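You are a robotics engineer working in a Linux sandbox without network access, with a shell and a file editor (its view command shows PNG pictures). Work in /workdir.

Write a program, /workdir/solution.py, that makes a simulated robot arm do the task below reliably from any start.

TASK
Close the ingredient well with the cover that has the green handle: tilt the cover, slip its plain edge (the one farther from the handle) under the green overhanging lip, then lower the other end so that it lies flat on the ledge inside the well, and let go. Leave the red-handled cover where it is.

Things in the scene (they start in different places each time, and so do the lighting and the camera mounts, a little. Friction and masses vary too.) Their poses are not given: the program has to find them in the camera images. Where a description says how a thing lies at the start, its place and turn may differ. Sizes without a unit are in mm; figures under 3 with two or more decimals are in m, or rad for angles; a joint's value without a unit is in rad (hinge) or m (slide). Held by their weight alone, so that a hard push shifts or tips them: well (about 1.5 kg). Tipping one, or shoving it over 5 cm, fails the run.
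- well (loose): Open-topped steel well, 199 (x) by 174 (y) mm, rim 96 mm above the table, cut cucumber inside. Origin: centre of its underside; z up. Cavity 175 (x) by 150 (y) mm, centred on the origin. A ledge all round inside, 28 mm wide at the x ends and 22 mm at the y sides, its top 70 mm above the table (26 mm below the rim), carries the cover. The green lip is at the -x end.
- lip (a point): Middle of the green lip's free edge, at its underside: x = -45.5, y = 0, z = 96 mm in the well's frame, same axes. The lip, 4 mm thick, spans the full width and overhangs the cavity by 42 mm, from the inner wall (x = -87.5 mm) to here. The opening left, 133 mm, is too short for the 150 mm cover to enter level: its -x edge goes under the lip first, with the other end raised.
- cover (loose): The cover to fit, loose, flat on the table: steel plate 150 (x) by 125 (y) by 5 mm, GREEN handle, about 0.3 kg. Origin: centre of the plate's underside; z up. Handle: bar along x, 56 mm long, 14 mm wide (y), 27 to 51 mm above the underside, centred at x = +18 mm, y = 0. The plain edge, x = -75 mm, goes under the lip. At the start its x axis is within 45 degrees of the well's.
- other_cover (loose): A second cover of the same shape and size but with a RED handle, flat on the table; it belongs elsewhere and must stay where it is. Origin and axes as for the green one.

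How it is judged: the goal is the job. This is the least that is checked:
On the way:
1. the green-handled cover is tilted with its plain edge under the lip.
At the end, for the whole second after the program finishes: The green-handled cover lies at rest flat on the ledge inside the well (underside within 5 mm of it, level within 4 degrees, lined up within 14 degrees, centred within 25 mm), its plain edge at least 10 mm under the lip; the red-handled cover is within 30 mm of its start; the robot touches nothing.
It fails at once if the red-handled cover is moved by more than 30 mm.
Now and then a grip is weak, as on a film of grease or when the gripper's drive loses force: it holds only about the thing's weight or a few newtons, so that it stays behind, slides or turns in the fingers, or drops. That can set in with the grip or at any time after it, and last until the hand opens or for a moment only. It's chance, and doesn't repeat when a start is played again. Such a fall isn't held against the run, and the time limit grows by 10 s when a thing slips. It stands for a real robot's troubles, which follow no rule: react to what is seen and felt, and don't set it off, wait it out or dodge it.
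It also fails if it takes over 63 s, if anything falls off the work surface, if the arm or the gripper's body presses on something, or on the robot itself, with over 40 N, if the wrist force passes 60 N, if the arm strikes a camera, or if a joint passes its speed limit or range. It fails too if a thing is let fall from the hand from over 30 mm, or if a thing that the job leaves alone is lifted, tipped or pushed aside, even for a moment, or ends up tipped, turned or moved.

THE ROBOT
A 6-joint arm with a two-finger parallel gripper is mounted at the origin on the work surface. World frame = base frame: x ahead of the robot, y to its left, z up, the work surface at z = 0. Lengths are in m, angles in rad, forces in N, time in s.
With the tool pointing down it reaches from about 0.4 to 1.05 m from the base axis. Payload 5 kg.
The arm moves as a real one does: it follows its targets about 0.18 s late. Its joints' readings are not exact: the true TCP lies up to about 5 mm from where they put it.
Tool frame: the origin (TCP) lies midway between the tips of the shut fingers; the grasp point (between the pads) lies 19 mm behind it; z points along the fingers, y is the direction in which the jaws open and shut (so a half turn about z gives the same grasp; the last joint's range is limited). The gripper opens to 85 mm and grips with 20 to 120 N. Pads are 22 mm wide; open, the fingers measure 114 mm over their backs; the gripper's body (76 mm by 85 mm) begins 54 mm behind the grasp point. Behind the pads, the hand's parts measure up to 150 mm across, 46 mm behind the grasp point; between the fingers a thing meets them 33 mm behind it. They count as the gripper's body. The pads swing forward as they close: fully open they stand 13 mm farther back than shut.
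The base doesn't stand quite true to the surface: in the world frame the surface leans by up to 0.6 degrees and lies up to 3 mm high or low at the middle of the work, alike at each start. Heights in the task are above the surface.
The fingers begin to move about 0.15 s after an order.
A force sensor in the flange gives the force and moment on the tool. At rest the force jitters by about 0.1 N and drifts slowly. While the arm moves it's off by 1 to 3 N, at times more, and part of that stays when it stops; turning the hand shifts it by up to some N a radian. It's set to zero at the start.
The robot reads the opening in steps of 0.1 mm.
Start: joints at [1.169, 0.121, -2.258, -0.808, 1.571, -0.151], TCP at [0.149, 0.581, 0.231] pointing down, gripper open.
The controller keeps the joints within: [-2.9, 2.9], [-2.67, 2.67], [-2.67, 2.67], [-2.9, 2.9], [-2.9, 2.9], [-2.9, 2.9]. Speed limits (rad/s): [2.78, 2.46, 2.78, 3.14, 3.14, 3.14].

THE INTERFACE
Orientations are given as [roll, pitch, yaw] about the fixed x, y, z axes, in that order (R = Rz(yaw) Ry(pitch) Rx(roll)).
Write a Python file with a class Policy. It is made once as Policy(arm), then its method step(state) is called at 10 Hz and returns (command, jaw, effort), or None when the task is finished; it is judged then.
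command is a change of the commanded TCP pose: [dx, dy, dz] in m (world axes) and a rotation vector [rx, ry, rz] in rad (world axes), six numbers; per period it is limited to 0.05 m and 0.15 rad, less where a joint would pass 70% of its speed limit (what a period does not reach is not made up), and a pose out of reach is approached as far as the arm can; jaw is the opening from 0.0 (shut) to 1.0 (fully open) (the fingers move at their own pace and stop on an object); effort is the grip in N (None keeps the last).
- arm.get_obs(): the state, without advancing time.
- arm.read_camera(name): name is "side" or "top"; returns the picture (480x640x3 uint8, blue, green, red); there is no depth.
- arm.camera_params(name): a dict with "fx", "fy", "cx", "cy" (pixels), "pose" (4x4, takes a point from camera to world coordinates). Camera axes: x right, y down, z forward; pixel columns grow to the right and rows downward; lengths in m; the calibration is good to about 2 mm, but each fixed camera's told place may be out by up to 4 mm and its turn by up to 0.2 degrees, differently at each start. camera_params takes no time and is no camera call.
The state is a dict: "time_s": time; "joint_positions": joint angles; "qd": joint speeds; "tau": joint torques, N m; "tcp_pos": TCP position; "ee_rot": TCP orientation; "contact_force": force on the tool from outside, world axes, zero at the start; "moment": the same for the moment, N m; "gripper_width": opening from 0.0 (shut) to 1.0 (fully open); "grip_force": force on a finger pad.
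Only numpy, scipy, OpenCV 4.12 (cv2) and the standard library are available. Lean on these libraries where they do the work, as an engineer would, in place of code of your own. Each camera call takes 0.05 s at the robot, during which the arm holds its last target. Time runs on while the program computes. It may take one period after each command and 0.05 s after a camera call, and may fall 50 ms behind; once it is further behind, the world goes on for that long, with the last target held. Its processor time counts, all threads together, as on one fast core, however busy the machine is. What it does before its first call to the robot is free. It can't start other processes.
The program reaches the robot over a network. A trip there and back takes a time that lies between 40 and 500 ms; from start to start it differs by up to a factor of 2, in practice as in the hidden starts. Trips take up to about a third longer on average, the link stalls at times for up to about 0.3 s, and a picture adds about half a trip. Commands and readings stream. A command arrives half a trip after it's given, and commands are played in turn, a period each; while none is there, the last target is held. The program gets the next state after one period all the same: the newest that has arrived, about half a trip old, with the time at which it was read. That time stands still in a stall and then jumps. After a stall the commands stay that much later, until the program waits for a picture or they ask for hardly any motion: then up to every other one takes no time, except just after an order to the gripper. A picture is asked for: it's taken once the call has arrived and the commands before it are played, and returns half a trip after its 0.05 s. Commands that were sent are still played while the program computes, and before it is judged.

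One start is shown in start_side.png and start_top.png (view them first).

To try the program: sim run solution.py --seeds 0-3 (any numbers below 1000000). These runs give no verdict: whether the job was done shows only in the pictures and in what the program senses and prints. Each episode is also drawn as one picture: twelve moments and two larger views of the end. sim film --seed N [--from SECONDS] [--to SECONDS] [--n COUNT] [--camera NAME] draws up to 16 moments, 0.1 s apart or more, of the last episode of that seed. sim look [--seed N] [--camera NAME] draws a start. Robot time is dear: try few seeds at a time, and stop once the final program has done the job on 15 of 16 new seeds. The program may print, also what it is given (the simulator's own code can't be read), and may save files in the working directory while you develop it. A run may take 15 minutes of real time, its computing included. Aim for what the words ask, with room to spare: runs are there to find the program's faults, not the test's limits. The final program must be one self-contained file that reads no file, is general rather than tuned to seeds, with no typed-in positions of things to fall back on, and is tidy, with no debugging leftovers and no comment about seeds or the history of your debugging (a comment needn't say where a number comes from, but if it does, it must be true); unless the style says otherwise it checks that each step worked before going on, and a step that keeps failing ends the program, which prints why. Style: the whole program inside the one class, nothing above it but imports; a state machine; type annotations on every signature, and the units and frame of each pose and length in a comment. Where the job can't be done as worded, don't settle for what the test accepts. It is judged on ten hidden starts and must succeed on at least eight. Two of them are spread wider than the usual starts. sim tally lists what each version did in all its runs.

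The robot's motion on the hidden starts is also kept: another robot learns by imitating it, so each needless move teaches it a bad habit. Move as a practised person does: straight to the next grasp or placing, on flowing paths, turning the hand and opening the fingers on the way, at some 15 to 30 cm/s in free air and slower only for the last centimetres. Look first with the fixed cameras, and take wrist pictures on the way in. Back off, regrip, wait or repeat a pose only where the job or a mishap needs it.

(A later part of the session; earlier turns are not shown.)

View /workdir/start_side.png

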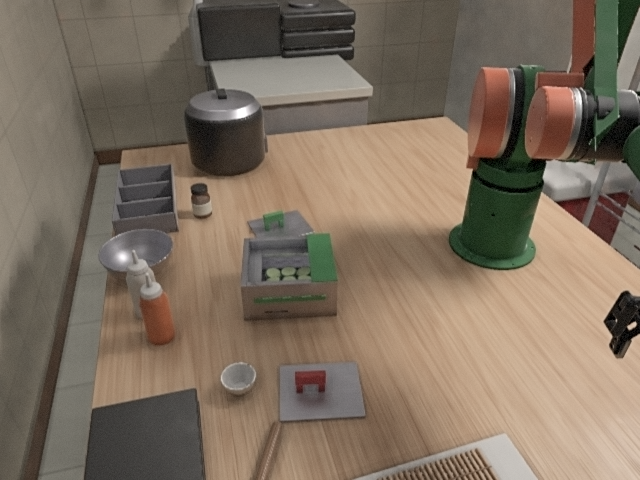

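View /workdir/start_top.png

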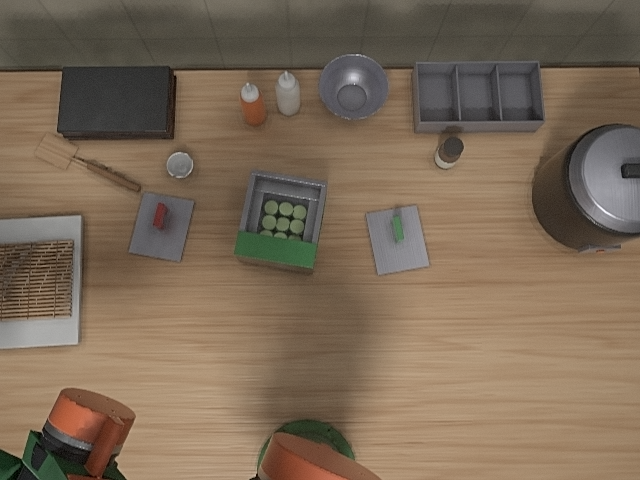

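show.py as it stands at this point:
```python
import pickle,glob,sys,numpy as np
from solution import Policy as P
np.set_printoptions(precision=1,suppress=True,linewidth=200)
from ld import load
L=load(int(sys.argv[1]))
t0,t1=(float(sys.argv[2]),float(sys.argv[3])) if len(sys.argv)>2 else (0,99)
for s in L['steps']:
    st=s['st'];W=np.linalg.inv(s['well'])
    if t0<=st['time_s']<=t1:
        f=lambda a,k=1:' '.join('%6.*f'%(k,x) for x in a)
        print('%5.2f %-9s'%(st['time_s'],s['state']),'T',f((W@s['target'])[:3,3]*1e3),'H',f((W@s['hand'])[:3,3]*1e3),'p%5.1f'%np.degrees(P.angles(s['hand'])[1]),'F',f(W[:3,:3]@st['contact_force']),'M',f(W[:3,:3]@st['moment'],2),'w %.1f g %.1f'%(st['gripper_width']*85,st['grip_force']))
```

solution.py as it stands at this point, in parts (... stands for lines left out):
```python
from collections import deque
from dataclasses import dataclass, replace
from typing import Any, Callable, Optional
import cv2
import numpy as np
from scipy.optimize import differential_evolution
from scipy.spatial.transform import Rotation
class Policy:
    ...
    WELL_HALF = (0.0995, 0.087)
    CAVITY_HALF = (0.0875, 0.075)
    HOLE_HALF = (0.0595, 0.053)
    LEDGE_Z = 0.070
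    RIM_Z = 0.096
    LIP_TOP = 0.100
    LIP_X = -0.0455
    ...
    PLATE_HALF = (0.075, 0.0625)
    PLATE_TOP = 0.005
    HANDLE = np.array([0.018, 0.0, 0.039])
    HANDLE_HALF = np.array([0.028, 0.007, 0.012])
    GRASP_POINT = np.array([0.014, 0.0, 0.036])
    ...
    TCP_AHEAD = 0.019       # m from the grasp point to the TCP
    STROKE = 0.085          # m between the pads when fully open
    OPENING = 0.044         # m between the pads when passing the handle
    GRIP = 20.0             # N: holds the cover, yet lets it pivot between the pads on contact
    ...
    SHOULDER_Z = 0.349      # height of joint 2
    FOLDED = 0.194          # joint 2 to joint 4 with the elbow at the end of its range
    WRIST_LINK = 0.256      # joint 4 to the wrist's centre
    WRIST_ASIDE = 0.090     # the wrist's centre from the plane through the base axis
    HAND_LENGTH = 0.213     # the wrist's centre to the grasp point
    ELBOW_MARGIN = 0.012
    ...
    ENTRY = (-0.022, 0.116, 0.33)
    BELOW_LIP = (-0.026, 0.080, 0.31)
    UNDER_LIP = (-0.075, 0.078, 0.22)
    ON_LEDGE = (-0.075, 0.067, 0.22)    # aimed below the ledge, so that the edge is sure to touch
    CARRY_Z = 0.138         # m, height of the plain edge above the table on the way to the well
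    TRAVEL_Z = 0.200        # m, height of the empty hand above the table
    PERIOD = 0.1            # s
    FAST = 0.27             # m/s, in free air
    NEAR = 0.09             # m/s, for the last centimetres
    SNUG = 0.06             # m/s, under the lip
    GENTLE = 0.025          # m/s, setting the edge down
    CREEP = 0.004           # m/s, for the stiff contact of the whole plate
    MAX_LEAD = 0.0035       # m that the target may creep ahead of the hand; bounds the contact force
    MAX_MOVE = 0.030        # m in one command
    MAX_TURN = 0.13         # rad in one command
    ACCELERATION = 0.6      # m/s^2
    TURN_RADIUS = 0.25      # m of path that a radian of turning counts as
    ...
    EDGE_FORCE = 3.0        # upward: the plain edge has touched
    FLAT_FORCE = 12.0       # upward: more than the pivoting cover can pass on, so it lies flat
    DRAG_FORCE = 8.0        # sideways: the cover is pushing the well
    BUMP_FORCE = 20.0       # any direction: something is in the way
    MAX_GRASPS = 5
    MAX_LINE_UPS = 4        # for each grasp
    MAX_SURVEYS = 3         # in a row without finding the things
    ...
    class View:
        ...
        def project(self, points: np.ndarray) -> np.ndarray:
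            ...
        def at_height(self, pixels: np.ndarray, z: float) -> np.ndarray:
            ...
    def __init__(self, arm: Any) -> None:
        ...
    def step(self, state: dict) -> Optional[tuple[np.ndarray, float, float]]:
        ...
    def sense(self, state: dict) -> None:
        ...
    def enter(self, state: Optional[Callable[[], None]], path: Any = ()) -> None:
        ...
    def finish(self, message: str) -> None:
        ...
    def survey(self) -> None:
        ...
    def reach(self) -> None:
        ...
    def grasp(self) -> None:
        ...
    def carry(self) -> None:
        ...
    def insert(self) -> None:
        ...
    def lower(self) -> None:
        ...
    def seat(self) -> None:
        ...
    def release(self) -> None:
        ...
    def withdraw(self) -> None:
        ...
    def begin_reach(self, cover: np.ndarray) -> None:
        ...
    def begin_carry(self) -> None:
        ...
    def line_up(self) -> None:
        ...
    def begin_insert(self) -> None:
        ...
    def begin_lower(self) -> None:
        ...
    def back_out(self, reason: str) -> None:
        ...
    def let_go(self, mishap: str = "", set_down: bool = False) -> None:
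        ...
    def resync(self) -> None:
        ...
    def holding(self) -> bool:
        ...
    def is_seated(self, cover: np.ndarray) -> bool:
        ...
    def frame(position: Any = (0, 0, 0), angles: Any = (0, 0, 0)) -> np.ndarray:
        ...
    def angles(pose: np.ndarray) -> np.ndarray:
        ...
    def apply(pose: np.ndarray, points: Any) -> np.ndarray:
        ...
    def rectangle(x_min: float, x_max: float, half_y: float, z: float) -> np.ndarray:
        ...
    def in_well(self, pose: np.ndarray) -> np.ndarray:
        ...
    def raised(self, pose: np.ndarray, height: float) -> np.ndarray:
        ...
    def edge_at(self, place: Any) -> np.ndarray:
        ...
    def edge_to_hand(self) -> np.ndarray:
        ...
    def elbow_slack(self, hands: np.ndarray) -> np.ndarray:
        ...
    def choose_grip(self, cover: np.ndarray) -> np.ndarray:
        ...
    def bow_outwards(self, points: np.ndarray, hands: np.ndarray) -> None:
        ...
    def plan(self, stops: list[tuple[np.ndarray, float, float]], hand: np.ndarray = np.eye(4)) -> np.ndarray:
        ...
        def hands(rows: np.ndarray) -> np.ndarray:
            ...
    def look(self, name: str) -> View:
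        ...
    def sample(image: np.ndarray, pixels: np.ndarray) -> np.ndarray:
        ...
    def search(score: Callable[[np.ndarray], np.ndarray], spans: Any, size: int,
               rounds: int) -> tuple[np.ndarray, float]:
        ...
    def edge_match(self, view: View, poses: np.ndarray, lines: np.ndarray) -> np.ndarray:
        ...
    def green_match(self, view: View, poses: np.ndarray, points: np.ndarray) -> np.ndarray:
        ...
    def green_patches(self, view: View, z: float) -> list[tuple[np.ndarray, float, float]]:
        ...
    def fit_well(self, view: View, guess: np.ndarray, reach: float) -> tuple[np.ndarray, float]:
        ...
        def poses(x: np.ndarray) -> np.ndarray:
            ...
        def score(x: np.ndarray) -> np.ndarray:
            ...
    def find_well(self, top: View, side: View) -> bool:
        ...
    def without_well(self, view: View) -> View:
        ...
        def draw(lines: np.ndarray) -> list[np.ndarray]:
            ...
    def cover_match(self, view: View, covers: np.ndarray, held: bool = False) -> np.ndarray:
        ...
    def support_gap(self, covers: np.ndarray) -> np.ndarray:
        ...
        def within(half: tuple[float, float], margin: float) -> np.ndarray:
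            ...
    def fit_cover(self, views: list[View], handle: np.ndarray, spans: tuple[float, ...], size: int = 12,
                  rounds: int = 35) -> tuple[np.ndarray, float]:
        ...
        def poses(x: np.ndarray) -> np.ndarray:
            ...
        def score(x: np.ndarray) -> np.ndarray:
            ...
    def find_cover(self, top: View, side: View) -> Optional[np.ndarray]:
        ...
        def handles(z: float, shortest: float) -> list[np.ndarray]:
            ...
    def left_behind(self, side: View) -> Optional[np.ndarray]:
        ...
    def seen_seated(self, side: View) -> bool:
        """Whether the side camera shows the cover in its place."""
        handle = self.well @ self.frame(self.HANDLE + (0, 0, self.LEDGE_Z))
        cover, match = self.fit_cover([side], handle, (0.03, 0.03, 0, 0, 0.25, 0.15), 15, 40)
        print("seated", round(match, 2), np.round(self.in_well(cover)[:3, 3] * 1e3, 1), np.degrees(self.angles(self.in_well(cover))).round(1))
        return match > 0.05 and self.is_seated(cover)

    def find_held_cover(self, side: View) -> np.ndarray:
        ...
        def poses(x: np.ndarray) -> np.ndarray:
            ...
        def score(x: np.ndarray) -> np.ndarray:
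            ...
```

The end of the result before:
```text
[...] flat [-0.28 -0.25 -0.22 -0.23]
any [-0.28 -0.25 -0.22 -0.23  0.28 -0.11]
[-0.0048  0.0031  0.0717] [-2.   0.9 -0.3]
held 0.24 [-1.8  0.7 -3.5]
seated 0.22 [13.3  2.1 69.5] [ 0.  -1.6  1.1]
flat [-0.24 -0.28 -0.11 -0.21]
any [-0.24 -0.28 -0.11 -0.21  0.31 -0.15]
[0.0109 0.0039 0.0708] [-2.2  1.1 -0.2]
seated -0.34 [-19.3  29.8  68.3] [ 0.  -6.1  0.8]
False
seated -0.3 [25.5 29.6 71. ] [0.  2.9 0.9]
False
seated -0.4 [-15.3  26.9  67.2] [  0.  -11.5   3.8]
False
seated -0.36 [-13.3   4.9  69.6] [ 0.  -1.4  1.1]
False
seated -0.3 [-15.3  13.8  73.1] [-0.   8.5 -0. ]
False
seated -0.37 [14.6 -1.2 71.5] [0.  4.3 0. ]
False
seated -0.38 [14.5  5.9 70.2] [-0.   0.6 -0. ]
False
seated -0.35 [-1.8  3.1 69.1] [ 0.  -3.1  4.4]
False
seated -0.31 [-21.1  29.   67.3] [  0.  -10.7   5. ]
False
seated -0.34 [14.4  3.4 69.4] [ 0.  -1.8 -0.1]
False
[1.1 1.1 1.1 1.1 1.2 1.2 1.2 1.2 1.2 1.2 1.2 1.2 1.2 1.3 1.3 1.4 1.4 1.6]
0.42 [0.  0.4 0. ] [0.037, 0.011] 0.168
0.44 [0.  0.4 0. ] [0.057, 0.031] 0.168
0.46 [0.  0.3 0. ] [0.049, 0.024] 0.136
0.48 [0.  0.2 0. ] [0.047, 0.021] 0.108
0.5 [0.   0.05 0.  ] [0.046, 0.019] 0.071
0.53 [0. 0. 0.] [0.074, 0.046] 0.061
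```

```bash
cd /workdir; sed -i 's/return match > 0.05 and self.is_seated/return match > -0.08 and self.is_seated/' solution.py; cat solution.py devtail.py > dev.py; sim run dev.py --seeds 10-13 | grep -v drawn; python3 show.py -1 8 20
```

```text
seed 10: ran (17.22 s, 0.38 s of it while the program computed)
  peaks (forces smoothed over 0.04 s; joint_speed as a share of its limit): {'wrist_N': 30.72, 'joint_speed': 0.43}
  printed:
    flat [-0.04  0.41]
    0.0 reach | 5.8 grasp | 6.7 carry | held 0.15 [-4.6  0.3 -1.1]
    9.6 insert | 12.1 lower | 13.6 seat | 14.0 release | 14.5 withdraw | seated 0.15 [ 5.2 -2.4 69.2] [ 0.  -2.7  5.7]
    Done: the cover lies on the ledge, under the lip.
    15.4 None | /workdir/data/s1799218043391592989.pkl
seed 11: ran (15.82 s, 0.42 s of it while the program computed)
  peaks (forces smoothed over 0.04 s; joint_speed as a share of its limit): {'wrist_N': 29.57, 'joint_speed': 0.42}
  printed:
    flat [-0.1  -0.31  0.01  0.57]
    0.0 reach | 4.4 grasp | 5.1 carry | held -0.12 [-1.   0.9 -2.4]
    7.7 insert | 10.2 lower | 11.4 seat | 12.5 release | 13.1 withdraw | seated -0.03 [ 2.9 -4.1 70.1] [ 0.   0.3 -1. ]
    Done: the cover lies on the ledge, under the lip.
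    14.0 None | /workdir/data/s1799218043382328277.pkl
seed 12: ran (14.27 s, 0.26 s of it while the program computed)
  peaks (forces smoothed over 0.04 s; joint_speed as a share of its limit): {'wrist_N': 19.16, 'joint_speed': 0.42}
  printed:
    flat [-0.28  0.67]
    0.0 reach | 3.6 grasp | 4.3 carry | held 0.3 [-1.2  0.8 -4.3]
    7.0 insert | 9.5 lower | 10.9 seat | 11.3 release | 11.7 withdraw | seated 0.26 [ 1.2  0.1 69.9] [ 0.  -0.2 -0.1]
    Done: the cover lies on the ledge, under the lip.
    12.6 None | /workdir/data/s1799218043414704258.pkl
seed 13: ran (22.66 s, 0.47 s of it while the program computed)
  peaks (forces smoothed over 0.04 s; joint_speed as a share of its limit): {'wrist_N': 31.91, 'joint_speed': 0.47}
  printed:
    flat [-0.31  0.04  0.53]
    0.0 reach | 5.7 grasp | 6.3 carry | Backing out: the cover met something on the way.
    Backing out: the cover met something on the way.
    Backing out: the cover met something on the way.
    Backing out: the cover met something on the way.
    Letting go: the cover met something on the way.
    7.9 release | 8.5 withdraw | behind 0.47
    9.5 reach | 11.4 grasp | 12.1 carry | held 0.23 [ 1.   1.1 -3.6]
    14.6 insert | 17.2 lower | 18.6 seat | 19.5 release | 20.0 withdraw | seated 0.24 [-0.7  1.5 71.1] [ 0.   3.2 -0.6]
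    Done: the cover lies on the ledge, under the lip.
    20.9 None | /workdir/data/s1799218043266864123.pkl
4 run
 8.03 insert    T   39.8   -0.0  145.1 H   50.5    0.1  173.9 p-19.1 F    0.4    1.9   -2.9 M  -0.08   0.39  -0.01 w 13.6 g 22.8
 8.14 insert    T   35.1   -0.0  143.5 H   49.1    0.1  164.0 p-18.8 F    0.0    1.2   -3.5 M  -0.09   0.40  -0.01 w 13.6 g 22.8
 8.23 insert    T   30.4   -0.0  142.5 H   47.1    0.2  154.9 p-18.4 F    0.7    3.4   -4.4 M  -0.12   0.42  -0.02 w 13.6 g 22.8
 8.33 insert    T   25.8   -0.0  141.5 H   45.0    0.2  148.6 p-18.0 F    0.6    1.2   -4.6 M  -0.08   0.40  -0.02 w 13.6 g 22.7
 8.44 insert    T   21.2   -0.0  140.6 H   40.9    0.2  145.2 p-17.6 F    0.5    2.3   -3.6 M  -0.08   0.40  -0.02 w 13.6 g 22.7
 8.53 insert    T   16.5   -0.0  139.6 H   36.4    0.2  143.9 p-17.2 F    0.2    1.7   -4.1 M  -0.10   0.40  -0.02 w 13.6 g 22.7
 8.64 insert    T   11.9   -0.0  138.7 H   31.5    0.2  143.5 p-16.7 F    0.8    2.3   -3.5 M  -0.10   0.41  -0.04 w 13.6 g 22.7
 8.73 insert    T    7.5    0.0  137.3 H   27.6    0.1  143.5 p-16.2 F    0.3    2.5   -3.1 M  -0.10   0.37  -0.01 w 13.6 g 22.7
 8.84 insert    T    4.9    0.0  134.6 H   22.7    0.1  142.3 p-15.6 F   -0.2    1.9   -3.4 M  -0.08   0.31   0.01 w 13.6 g 22.7
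 8.93 insert    T    4.2    0.0  131.6 H   18.2    0.1  140.7 p-15.1 F    0.6    1.2   -3.0 M  -0.10   0.36  -0.03 w 13.6 g 22.7
 9.04 insert    T    4.1   -0.0  129.1 H   13.0    0.1  139.1 p-14.4 F    0.8    2.2   -2.8 M  -0.11   0.33  -0.02 w 13.6 g 22.7
 9.14 insert    T    4.1   -0.0  126.9 H    9.0    0.1  138.0 p-14.0 F    1.0    1.9   -3.5 M  -0.09   0.36  -0.04 w 13.6 g 22.7
 9.24 insert    T    4.1   -0.0  126.1 H    6.4    0.1  136.4 p-13.7 F    0.5    1.6   -3.1 M  -0.08   0.31  -0.02 w 13.6 g 22.7
 9.34 insert    T    4.1   -0.0  126.1 H    5.3    0.0  133.9 p-13.6 F    0.5    2.0   -3.0 M  -0.09   0.30  -0.01 w 13.6 g 22.7
 9.43 insert    T    4.1   -0.0  126.1 H    4.4    0.1  130.5 p-13.4 F   -0.1    1.4   -3.5 M  -0.08   0.30  -0.01 w 13.6 g 22.7
 9.54 lower     T    4.4   -0.0  125.7 H    3.3    0.1  126.7 p-13.3 F    2.0    1.8    3.2 M  -0.15   0.23  -0.01 w 13.6 g 23.7
 9.63 lower     T    5.2   -0.0  124.5 H    3.1    0.1  125.0 p-13.2 F    1.7    1.8    2.9 M  -0.15   0.29  -0.01 w 13.6 g 23.7
 9.73 lower     T    6.1   -0.0  123.2 H    3.4    0.1  125.1 p-13.2 F   -0.7    1.9    0.6 M  -0.14   0.60  -0.01 w 13.6 g 23.4
 9.83 lower     T    7.0   -0.0  122.0 H    3.7    0.0  125.4 p-13.3 F   -0.2    2.1   -1.0 M  -0.14   0.45  -0.01 w 13.6 g 23.1
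 9.93 lower     T    7.8   -0.0  120.7 H    3.9   -0.0  124.9 p-13.1 F    0.9    2.1    1.0 M  -0.08   0.27  -0.01 w 13.6 g 23.3
10.04 lower     T    8.7   -0.0  119.4 H    4.7   -0.3  123.9 p-12.4 F   -0.4    1.8    0.7 M  -0.09   0.62  -0.02 w 13.6 g 23.4
10.13 lower     T    9.6   -0.0  118.1 H    5.8   -0.6  123.5 p-11.9 F    0.2    2.1   -2.8 M  -0.15   0.34  -0.01 w 13.6 g 23.0
10.24 lower     T   10.5   -0.0  116.8 H    7.1   -0.6  122.8 p-11.1 F    0.7    2.0   -3.8 M  -0.12   0.23  -0.01 w 13.6 g 22.8
10.32 lower     T   11.4   -0.0  115.5 H    7.8   -0.4  121.8 p-10.5 F    1.2    1.8   -3.5 M  -0.10   0.23  -0.02 w 13.6 g 22.8
10.42 lower     T   12.3   -0.0  114.2 H    8.5   -0.3  120.4 p -9.8 F   -0.1    1.5   -1.1 M  -0.22   0.27   0.02 w 13.6 g 23.1
10.54 lower     T   13.2   -0.0  112.9 H    9.6   -0.1  118.7 p -8.8 F   -0.9    1.2    1.1 M  -0.25   0.54   0.04 w 13.6 g 23.4
10.64 lower     T   14.1   -0.0  111.6 H   10.5   -0.0  117.4 p -8.0 F   -0.9    1.3    2.0 M  -0.25   0.69   0.01 w 13.6 g 23.6
10.73 lower     T   14.8   -0.0  110.5 H   11.3    0.0  116.2 p -7.3 F   -1.2    0.8    1.8 M  -0.21   0.66   0.04 w 13.6 g 23.5
10.83 lower     T   15.1   -0.0  110.1 H   12.1    0.0  114.9 p -6.5 F   -0.3    1.8    1.8 M  -0.20   0.65   0.01 w 13.6 g 23.5
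10.93 seat      T   15.1   -0.0  109.7 H   13.0    0.1  113.5 p -5.7 F   -1.3    1.7    1.4 M  -0.19   0.64   0.03 w 13.6 g 23.5
11.02 seat      T   15.1   -0.0  109.3 H   13.7    0.0  112.5 p -5.1 F   -0.8    1.9    1.8 M  -0.20   0.63   0.02 w 13.6 g 23.5
11.14 seat      T   15.1   -0.0  108.9 H   14.9    0.0  111.5 p -4.4 F   -0.6    1.6    0.6 M  -0.17   0.48   0.02 w 13.6 g 23.4
11.22 seat      T   15.1   -0.0  108.5 H   15.4    0.0  111.2 p -4.1 F   -0.3    1.3   -0.6 M  -0.18   0.37   0.01 w 13.6 g 23.3
11.34 release   T   15.1   -0.0  110.8 H   15.5    0.1  110.8 p -4.0 F   -3.0    1.9    9.4 M  -0.09   0.79   0.02 w 13.6 g 24.6
11.44 release   T   15.1   -0.0  110.8 H   15.6    0.0  110.9 p -4.0 F   -3.1    1.5    9.8 M  -0.11   0.78   0.02 w 13.6 g 24.7
11.54 release   T   15.1   -0.0  110.8 H   15.8    0.0  110.8 p -4.0 F   -5.1    2.0   20.7 M  -0.11   1.12   0.03 w 13.6 g 26.2
11.64 release   T   15.1   -0.0  110.8 H   16.0    0.0  110.8 p -4.0 F   -2.9    2.2   16.3 M  -0.14   0.74   0.03 w 13.6 g 25.6
11.74 withdraw  T   15.0    0.0  112.0 H   15.3    0.1  110.2 p -3.8 F   -0.5    2.1    0.5 M  -0.07   0.05   0.03 w 26.8 g 0.0
11.84 withdraw  T   14.7   -0.0  117.6 H   15.5    0.0  110.8 p -3.8 F   -0.3    1.6    0.4 M  -0.08   0.05   0.01 w 41.7 g 0.0
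11.92 withdraw  T   13.9   -0.0  128.7 H   15.6    0.0  111.2 p -3.9 F    0.2    2.3    0.3 M  -0.09   0.04   0.02 w 44.0 g 0.0
12.03 withdraw  T   13.0   -0.0  145.4 H   15.6    0.0  111.5 p -3.9 F    0.1    2.0    0.3 M  -0.09   0.04   0.01 w 44.0 g 0.0
12.14 withdraw  T   12.5    0.0  165.4 H   15.2    0.1  112.3 p -3.8 F    0.4    1.8   -0.1 M  -0.08   0.05   0.01 w 44.0 g 0.0
12.22 withdraw  T   12.5   -0.0  182.1 H   14.3    0.1  114.9 p -3.6 F   -0.5    1.6   -1.3 M  -0.09   0.05   0.02 w 44.0 g 0.0
12.34 withdraw  T   12.5   -0.0  193.3 H   13.0    0.2  125.4 p -3.5 F    0.2    2.0   -1.8 M  -0.10   0.04   0.03 w 44.0 g 0.0
12.43 withdraw  T   12.5   -0.0  198.8 H   12.6    0.3  139.7 p -3.5 F   -0.7    2.1   -1.6 M  -0.09   0.05   0.00 w 44.0 g 0.0
12.54 withdraw  T   12.5   -0.0  200.0 H   12.8    0.3  160.9 p -3.8 F    0.4    2.9    0.4 M  -0.11   0.04   0.04 w 44.0 g 0.0
12.62 None      T   12.5   -0.0  200.0 H   13.1    0.2  177.0 p -4.0 F   -0.3    2.9    0.5 M  -0.12   0.04   0.03 w 44.0 g 0.0
```

```bash
cd /workdir; python3 show.py -4 5.5 8.6; echo; python3 show.py -4 18.3 20;  python3 show.py -2 11 14.6
```

```text
 5.52 reach     T    9.8 -371.2   39.2 H   10.1 -371.3   87.6 p  6.1 F    4.5    2.9    0.4 M  -0.02  -0.05  -0.11 w 44.0 g 0.0
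 5.62 reach     T    9.6 -371.1   38.0 H    8.8 -371.0   71.1 p  6.3 F    3.3    3.6   -0.1 M  -0.03  -0.06  -0.11 w 44.0 g 0.0
 5.73 grasp     T    9.6 -371.1   38.0 H    8.7 -371.2   60.9 p  6.1 F    4.5    2.7   -0.2 M  -0.05  -0.06  -0.13 w 44.0 g 0.0
 5.83 grasp     T    9.6 -371.1   38.0 H    8.9 -371.5   54.1 p  5.8 F    4.2    3.5    0.6 M  -0.04  -0.03  -0.11 w 44.0 g 0.0
 5.92 grasp     T    9.6 -371.1   38.0 H    8.3 -371.4   46.7 p  5.8 F    3.8    3.4    0.6 M  -0.04  -0.07  -0.11 w 44.0 g 0.0
 6.03 grasp     T    9.6 -371.1   38.0 H    7.5 -371.0   40.5 p  5.9 F    4.4    3.1    0.4 M  -0.03  -0.04  -0.12 w 44.0 g 0.0
 6.12 grasp     T    9.6 -371.1   38.0 H    7.9 -371.2   38.2 p  5.9 F    3.7    3.5   -0.2 M  -0.03  -0.05  -0.14 w 41.6 g 0.0
 6.22 grasp     T    9.6 -371.1   38.0 H    9.0 -371.8   38.9 p  5.7 F    4.2    3.1    1.4 M  -0.03  -0.04  -0.12 w 28.3 g 0.0
 6.32 carry     T    9.6 -371.1   39.4 H    9.9 -372.0   39.6 p  5.6 F    9.0   15.8   10.0 M   1.52  -0.44  -0.06 w 13.6 g 21.5
 6.43 carry     T    9.6 -371.1   45.1 H   10.1 -371.7   39.7 p  5.6 F    4.1    3.1   -1.5 M  -0.17   0.01  -0.12 w 13.6 g 21.7
 6.53 carry     T    9.6 -371.1   56.7 H   10.3 -371.7   39.6 p  5.5 F    2.4    3.4    9.0 M  -0.03   0.61  -0.13 w 13.6 g 23.2
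 6.62 carry     T    9.6 -371.1   74.3 H   10.5 -371.7   39.6 p  5.5 F    0.4    4.7   17.5 M   0.17   1.03  -0.15 w 13.6 g 24.4
 6.71 carry     T    9.6 -371.1   97.5 H   10.5 -371.7   39.6 p  5.5 F    2.9    2.8   11.0 M  -0.16   0.44  -0.12 w 13.6 g 23.7
 6.78 carry     T    9.8 -370.1  123.8 H   10.2 -371.5   39.7 p  5.7 F    4.0    2.6   -3.1 M  -0.17  -0.11  -0.08 w 13.6 g 21.7
 6.92 carry     T   11.3 -362.4  149.3 H    8.9 -370.8   44.9 p  6.1 F    3.6    3.4   -5.2 M  -0.06  -0.17  -0.13 w 13.6 g 21.4
 7.03 carry     T    8.5 -370.6   58.6 H    8.5 -370.6   57.2 p  6.1 F    4.8    1.5   -5.1 M  -0.03  -0.11  -0.11 w 13.6 g 21.4
 7.13 carry     T    8.5 -370.6   64.4 H   10.9 -371.9   72.7 p  5.5 F    4.2    2.8   -3.0 M  -0.11  -0.23  -0.12 w 13.6 g 21.4
 7.22 carry     T    8.5 -370.6   76.4 H    9.9 -371.4   83.8 p  5.9 F    3.9    3.6   -4.6 M  -0.09  -0.19  -0.11 w 13.6 g 21.4
 7.28 carry     T    8.7 -370.5   94.1 H    8.7 -370.5   92.9 p  6.2 F    3.5    3.2   -5.9 M  -0.06  -0.14  -0.10 w 13.6 g 21.4
 7.43 carry     T    8.7 -370.5   99.9 H   12.2 -368.0  131.1 p  5.3 F    2.5    2.9   -1.9 M   0.05  -0.02  -0.11 w 13.6 g 21.4
 7.53 carry     T    8.7 -370.4  111.5 H   20.5 -370.4  147.6 p  2.9 F    4.8    2.9    3.9 M  -0.04  -0.20  -0.13 w 13.6 g 21.6
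 7.63 carry     T    9.0 -368.9  128.9 H   19.8 -371.0  125.4 p  3.3 F    4.4    1.3   -0.7 M  -0.09  -0.26  -0.12 w 13.6 g 21.6
 7.73 carry     T    7.9 -366.9   88.9 H    7.9 -366.9   87.7 p  6.2 F    5.4    3.7   -6.5 M  -0.10  -0.21  -0.10 w 13.6 g 21.3
 7.82 carry     T   -0.7 -363.7   73.2 H   -0.7 -363.7   72.0 p  8.3 F    2.6    4.7   -9.2 M  -0.00  -0.03  -0.14 w 13.6 g 21.2
 7.92 release   T    3.0 -366.7   84.8 H    3.0 -366.7   84.8 p  7.5 F    5.7    2.7   -5.1 M  -0.09  -0.19  -0.11 w 13.6 g 21.3
 8.03 release   T    3.0 -366.7   84.8 H   11.9 -371.7  112.5 p  5.4 F    5.2    2.4   -2.0 M  -0.13  -0.26  -0.13 w 13.6 g 21.5
 8.11 release   T    3.0 -366.7   84.8 H   13.6 -372.5  125.3 p  4.9 F    3.0    3.2   -3.7 M  -0.01  -0.03  -0.13 w 13.6 g 21.4
 8.22 release   T    3.0 -366.7   84.8 H   19.6 -374.8  133.5 p  3.3 F    5.3    2.5    1.7 M  -0.13  -0.29  -0.12 w 13.6 g 21.6
 8.32 release   T    3.0 -366.7   84.8 H   13.7 -371.4  109.0 p  5.0 F    5.0    3.3   -4.0 M  -0.10  -0.23  -0.11 w 13.6 g 21.5
 8.43 release   T    3.0 -366.7   84.8 H    2.1 -365.2   82.6 p  7.8 F    4.4    4.4   -1.9 M  -0.03  -0.04  -0.11 w 20.7 g 0.0
 8.53 withdraw  T    3.2 -366.7   86.0 H    1.4 -365.2   81.0 p  8.0 F    3.9    2.8   -0.8 M  -0.05  -0.04  -0.11 w 34.4 g 0.0

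18.34 lower     T   12.2    0.0  110.8 H    8.0    0.1  117.5 p -3.3 F    2.2    4.1    0.1 M  -0.02   0.45  -0.10 w 13.6 g 23.8
18.45 lower     T   13.0    0.0  109.7 H    8.9    0.1  116.2 p -2.5 F    2.3    3.5    0.6 M   0.01   0.49  -0.10 w 13.6 g 23.9
18.55 lower     T   13.3    0.0  109.3 H    9.7    0.1  114.9 p -1.7 F    2.8    3.6    0.5 M   0.05   0.38  -0.12 w 13.6 g 23.9
18.65 seat      T   13.3    0.0  109.3 H   10.5    0.1  113.5 p -0.9 F    2.7    3.1    0.8 M   0.06   0.48  -0.12 w 13.6 g 23.9
18.74 seat      T   13.3    0.0  108.9 H   11.3    0.1  112.4 p -0.2 F    2.3    2.8    1.0 M   0.02   0.48  -0.10 w 13.6 g 23.9
18.85 seat      T   13.3    0.0  108.5 H   12.3    0.1  111.2 p  0.6 F    2.5    3.0    1.2 M   0.01   0.50  -0.10 w 13.6 g 23.9
18.95 seat      T   13.3    0.0  108.1 H   13.3    0.1  110.6 p  1.1 F    3.0    2.9   -1.1 M  -0.02   0.26  -0.09 w 13.6 g 23.7
19.05 seat      T   13.3    0.0  107.7 H   13.7    0.1  110.3 p  1.4 F    4.0    2.8   -1.0 M  -0.01   0.03  -0.08 w 13.6 g 23.6
19.16 seat      T   13.3    0.0  107.3 H   13.5    0.1  109.8 p  1.5 F    4.0    2.9    1.2 M  -0.02   0.21  -0.09 w 13.6 g 24.0
19.26 seat      T   13.3    0.0  106.9 H   13.4    0.1  109.6 p  1.5 F    4.0    2.9    1.6 M  -0.00   0.18  -0.10 w 13.6 g 24.0
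19.35 seat      T   13.3    0.0  106.5 H   13.2    0.1  109.0 p  1.6 F    4.3    3.4    2.2 M   0.03   0.22  -0.10 w 13.6 g 24.0
19.46 release   T   13.3    0.0  108.4 H   13.3    0.1  108.4 p  1.6 F    0.1    2.4   15.9 M  -0.18   1.01  -0.09 w 13.6 g 26.1
19.55 release   T   13.3    0.0  108.4 H   13.7    0.2  108.4 p  1.5 F   -0.7    2.6   20.8 M  -0.22   1.17  -0.08 w 13.6 g 26.8
19.66 release   T   13.3    0.0  108.4 H   14.1    0.3  108.3 p  1.5 F   -1.1    2.1   25.4 M  -0.27   1.27  -0.07 w 13.6 g 27.5
19.76 release   T   13.3    0.0  108.4 H   14.4    0.4  108.3 p  1.4 F   -1.9    2.0   30.5 M  -0.32   1.40  -0.08 w 13.6 g 28.3
19.84 release   T   13.3    0.0  108.4 H   14.4    0.4  108.2 p  1.4 F    4.2    3.8    1.2 M   0.03  -0.13  -0.10 w 14.1 g 0.2
19.96 withdraw  T   13.3    0.0  109.6 H   13.4    0.1  107.4 p  1.7 F    3.1    3.5    0.4 M  -0.01  -0.00  -0.09 w 30.5 g 0.0
11.02 insert    T   20.9   -0.0  137.3 H   42.5   -0.2  142.0 p-16.9 F    2.6    2.3   -3.6 M  -0.04   0.35   0.02 w 13.7 g 20.4
11.13 insert    T   16.2   -0.0  136.3 H   36.9   -0.1  141.7 p-16.3 F    3.2    2.2   -1.8 M  -0.04   0.36  -0.00 w 13.7 g 20.4
11.22 insert    T   11.8   -0.0  134.9 H   32.9    0.0  141.6 p-15.9 F    2.2    2.1   -2.9 M  -0.03   0.32   0.00 w 13.7 g 20.4
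11.33 insert    T    9.0   -0.0  132.2 H   28.0    0.1  140.6 p-15.3 F    2.5    1.5   -1.9 M  -0.04   0.31   0.02 w 13.7 g 20.4
11.43 insert    T    8.3   -0.0  129.2 H   23.5    0.1  138.9 p-14.8 F    2.3    1.9   -2.3 M  -0.03   0.32   0.02 w 13.7 g 20.4
11.53 insert    T    8.3   -0.0  126.7 H   18.2    0.0  137.0 p-14.1 F    2.5    3.1   -3.4 M  -0.02   0.30  -0.00 w 13.7 g 20.4
11.64 insert    T    8.3   -0.0  124.5 H   13.6    0.1  135.8 p-13.6 F    1.9    2.5   -2.4 M  -0.05   0.31   0.00 w 13.7 g 20.4
11.72 insert    T    8.3   -0.0  123.6 H   11.4    0.1  134.7 p-13.4 F    1.9    1.9   -2.5 M  -0.04   0.30   0.02 w 13.7 g 20.4
11.82 insert    T    8.3   -0.0  123.6 H    9.8    0.1  132.3 p-13.2 F    2.2    2.3   -2.4 M  -0.03   0.26   0.02 w 13.7 g 20.4
11.94 insert    T    8.3   -0.0  123.6 H    8.2    0.0  127.7 p-12.9 F    2.6    1.5   -2.8 M  -0.03   0.27   0.01 w 13.7 g 20.4
12.05 lower     T    8.5   -0.0  123.2 H    7.0   -0.1  123.8 p-12.7 F    3.4    2.3    2.5 M  -0.06   0.30  -0.00 w 13.7 g 20.8
12.13 lower     T    9.2   -0.0  122.1 H    7.2   -0.0  122.6 p-12.7 F    3.2    2.2    2.7 M  -0.07   0.35  -0.00 w 13.7 g 20.8
12.23 lower     T   10.0   -0.0  120.9 H    7.6   -0.0  122.8 p-12.8 F    1.8    1.3    0.4 M  -0.07   0.53   0.02 w 13.7 g 20.5
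12.35 lower     T   10.7   -0.0  119.6 H    7.9    0.0  123.2 p-12.8 F    2.7    1.8   -2.3 M  -0.02   0.29   0.03 w 13.7 g 20.1
12.45 lower     T   11.5   -0.0  118.3 H    8.0    0.1  122.5 p-12.5 F    2.8    1.6    0.6 M  -0.09   0.29   0.03 w 13.7 g 20.5
12.53 lower     T   12.3   -0.0  117.0 H    8.5    0.2  121.7 p-12.1 F    1.1    1.5    0.6 M  -0.11   0.55   0.01 w 13.7 g 20.6
12.63 lower     T   13.1   -0.0  115.7 H    9.5    0.5  121.3 p-11.5 F    2.0    2.1   -1.7 M  -0.08   0.31   0.01 w 13.7 g 20.2
12.72 lower     T   13.8   -0.0  114.5 H   10.5    0.7  120.9 p-11.0 F    2.1    2.1   -2.3 M  -0.04   0.22  -0.00 w 13.7 g 20.1
12.83 lower     T   14.6   -0.0  113.2 H   11.5    0.5  119.7 p-10.2 F    1.8    1.9   -2.3 M  -0.03   0.22  -0.01 w 13.7 g 20.1
12.94 lower     T   15.4   -0.0  111.9 H   12.2    0.3  118.0 p -9.4 F    2.8    2.4   -0.5 M  -0.04   0.26  -0.01 w 13.7 g 20.3
12.96 lower     T   16.2   -0.0  110.6 H   12.4    0.3  117.7 p -9.3 F    2.7    2.4    0.8 M  -0.01   0.28  -0.01 w 13.7 g 20.4
13.15 lower     T   16.9   -0.0  109.3 H   13.8    0.1  115.0 p -7.8 F    1.1    3.1    1.8 M   0.01   0.57  -0.05 w 13.7 g 20.7
13.22 lower     T   17.7   -0.0  108.1 H   14.5    0.1  114.5 p -7.4 F    1.2    2.1    1.1 M  -0.07   0.52  -0.01 w 13.7 g 20.6
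13.34 lower     T   18.4   -0.0  107.0 H   15.0    0.0  113.4 p -6.8 F    3.1    2.1    2.6 M  -0.08   0.22  -0.00 w 13.7 g 20.8
13.44 lower     T   18.6   -0.0  106.6 H   15.1    0.0  111.5 p -6.0 F    2.6    2.0    2.4 M  -0.09   0.25   0.00 w 13.7 g 20.8
13.55 seat      T   18.6   -0.0  106.6 H   16.0    0.0  110.1 p -5.3 F    1.3    2.1    2.0 M  -0.11   0.56  -0.02 w 13.7 g 20.7
13.62 seat      T   18.6   -0.0  106.2 H   16.7    0.0  109.5 p -4.8 F    0.8    2.0    0.5 M  -0.10   0.40  -0.00 w 13.7 g 20.5
13.73 seat      T   18.6   -0.0  105.8 H   17.8    0.0  108.5 p -4.0 F    1.5    2.1   -1.6 M  -0.11   0.22  -0.00 w 13.7 g 20.3
13.83 seat      T   18.6   -0.0  105.4 H   18.7    0.1  108.0 p -3.5 F    2.0    2.0   -1.7 M  -0.06   0.11   0.01 w 13.7 g 20.2
13.93 seat      T   18.6   -0.0  105.0 H   19.2    0.1  108.0 p -3.4 F    0.4    2.0    5.8 M  -0.13   0.05  -0.01 w 13.7 g 21.2
14.02 release   T   18.6   -0.0  107.9 H   19.5    0.1  107.9 p -3.3 F   -1.8    1.7   16.2 M  -0.19   0.28   0.01 w 13.7 g 22.8
14.13 release   T   18.6   -0.0  107.9 H   19.6    0.1  107.9 p -3.3 F   -1.2    1.6   14.5 M  -0.19   0.21   0.02 w 13.7 g 22.7
14.25 release   T   18.6   -0.0  107.9 H   19.9    0.1  107.9 p -3.3 F   -3.5    1.7   24.9 M  -0.20   0.52   0.00 w 13.7 g 24.3
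14.34 release   T   18.6   -0.0  107.9 H   20.2    0.1  107.9 p -3.4 F   -5.1    2.1   30.9 M  -0.21   0.70  -0.01 w 13.7 g 25.0
14.44 release   T   18.6   -0.0  107.9 H   19.8    0.1  107.6 p -3.3 F    0.0    2.1   -1.1 M  -0.07   0.17  -0.01 w 16.1 g 0.0
14.53 withdraw  T   18.6   -0.0  109.1 H   19.3    0.1  107.3 p -3.1 F    1.7    1.9    0.1 M  -0.06   0.09   0.01 w 29.5 g 0.0
```

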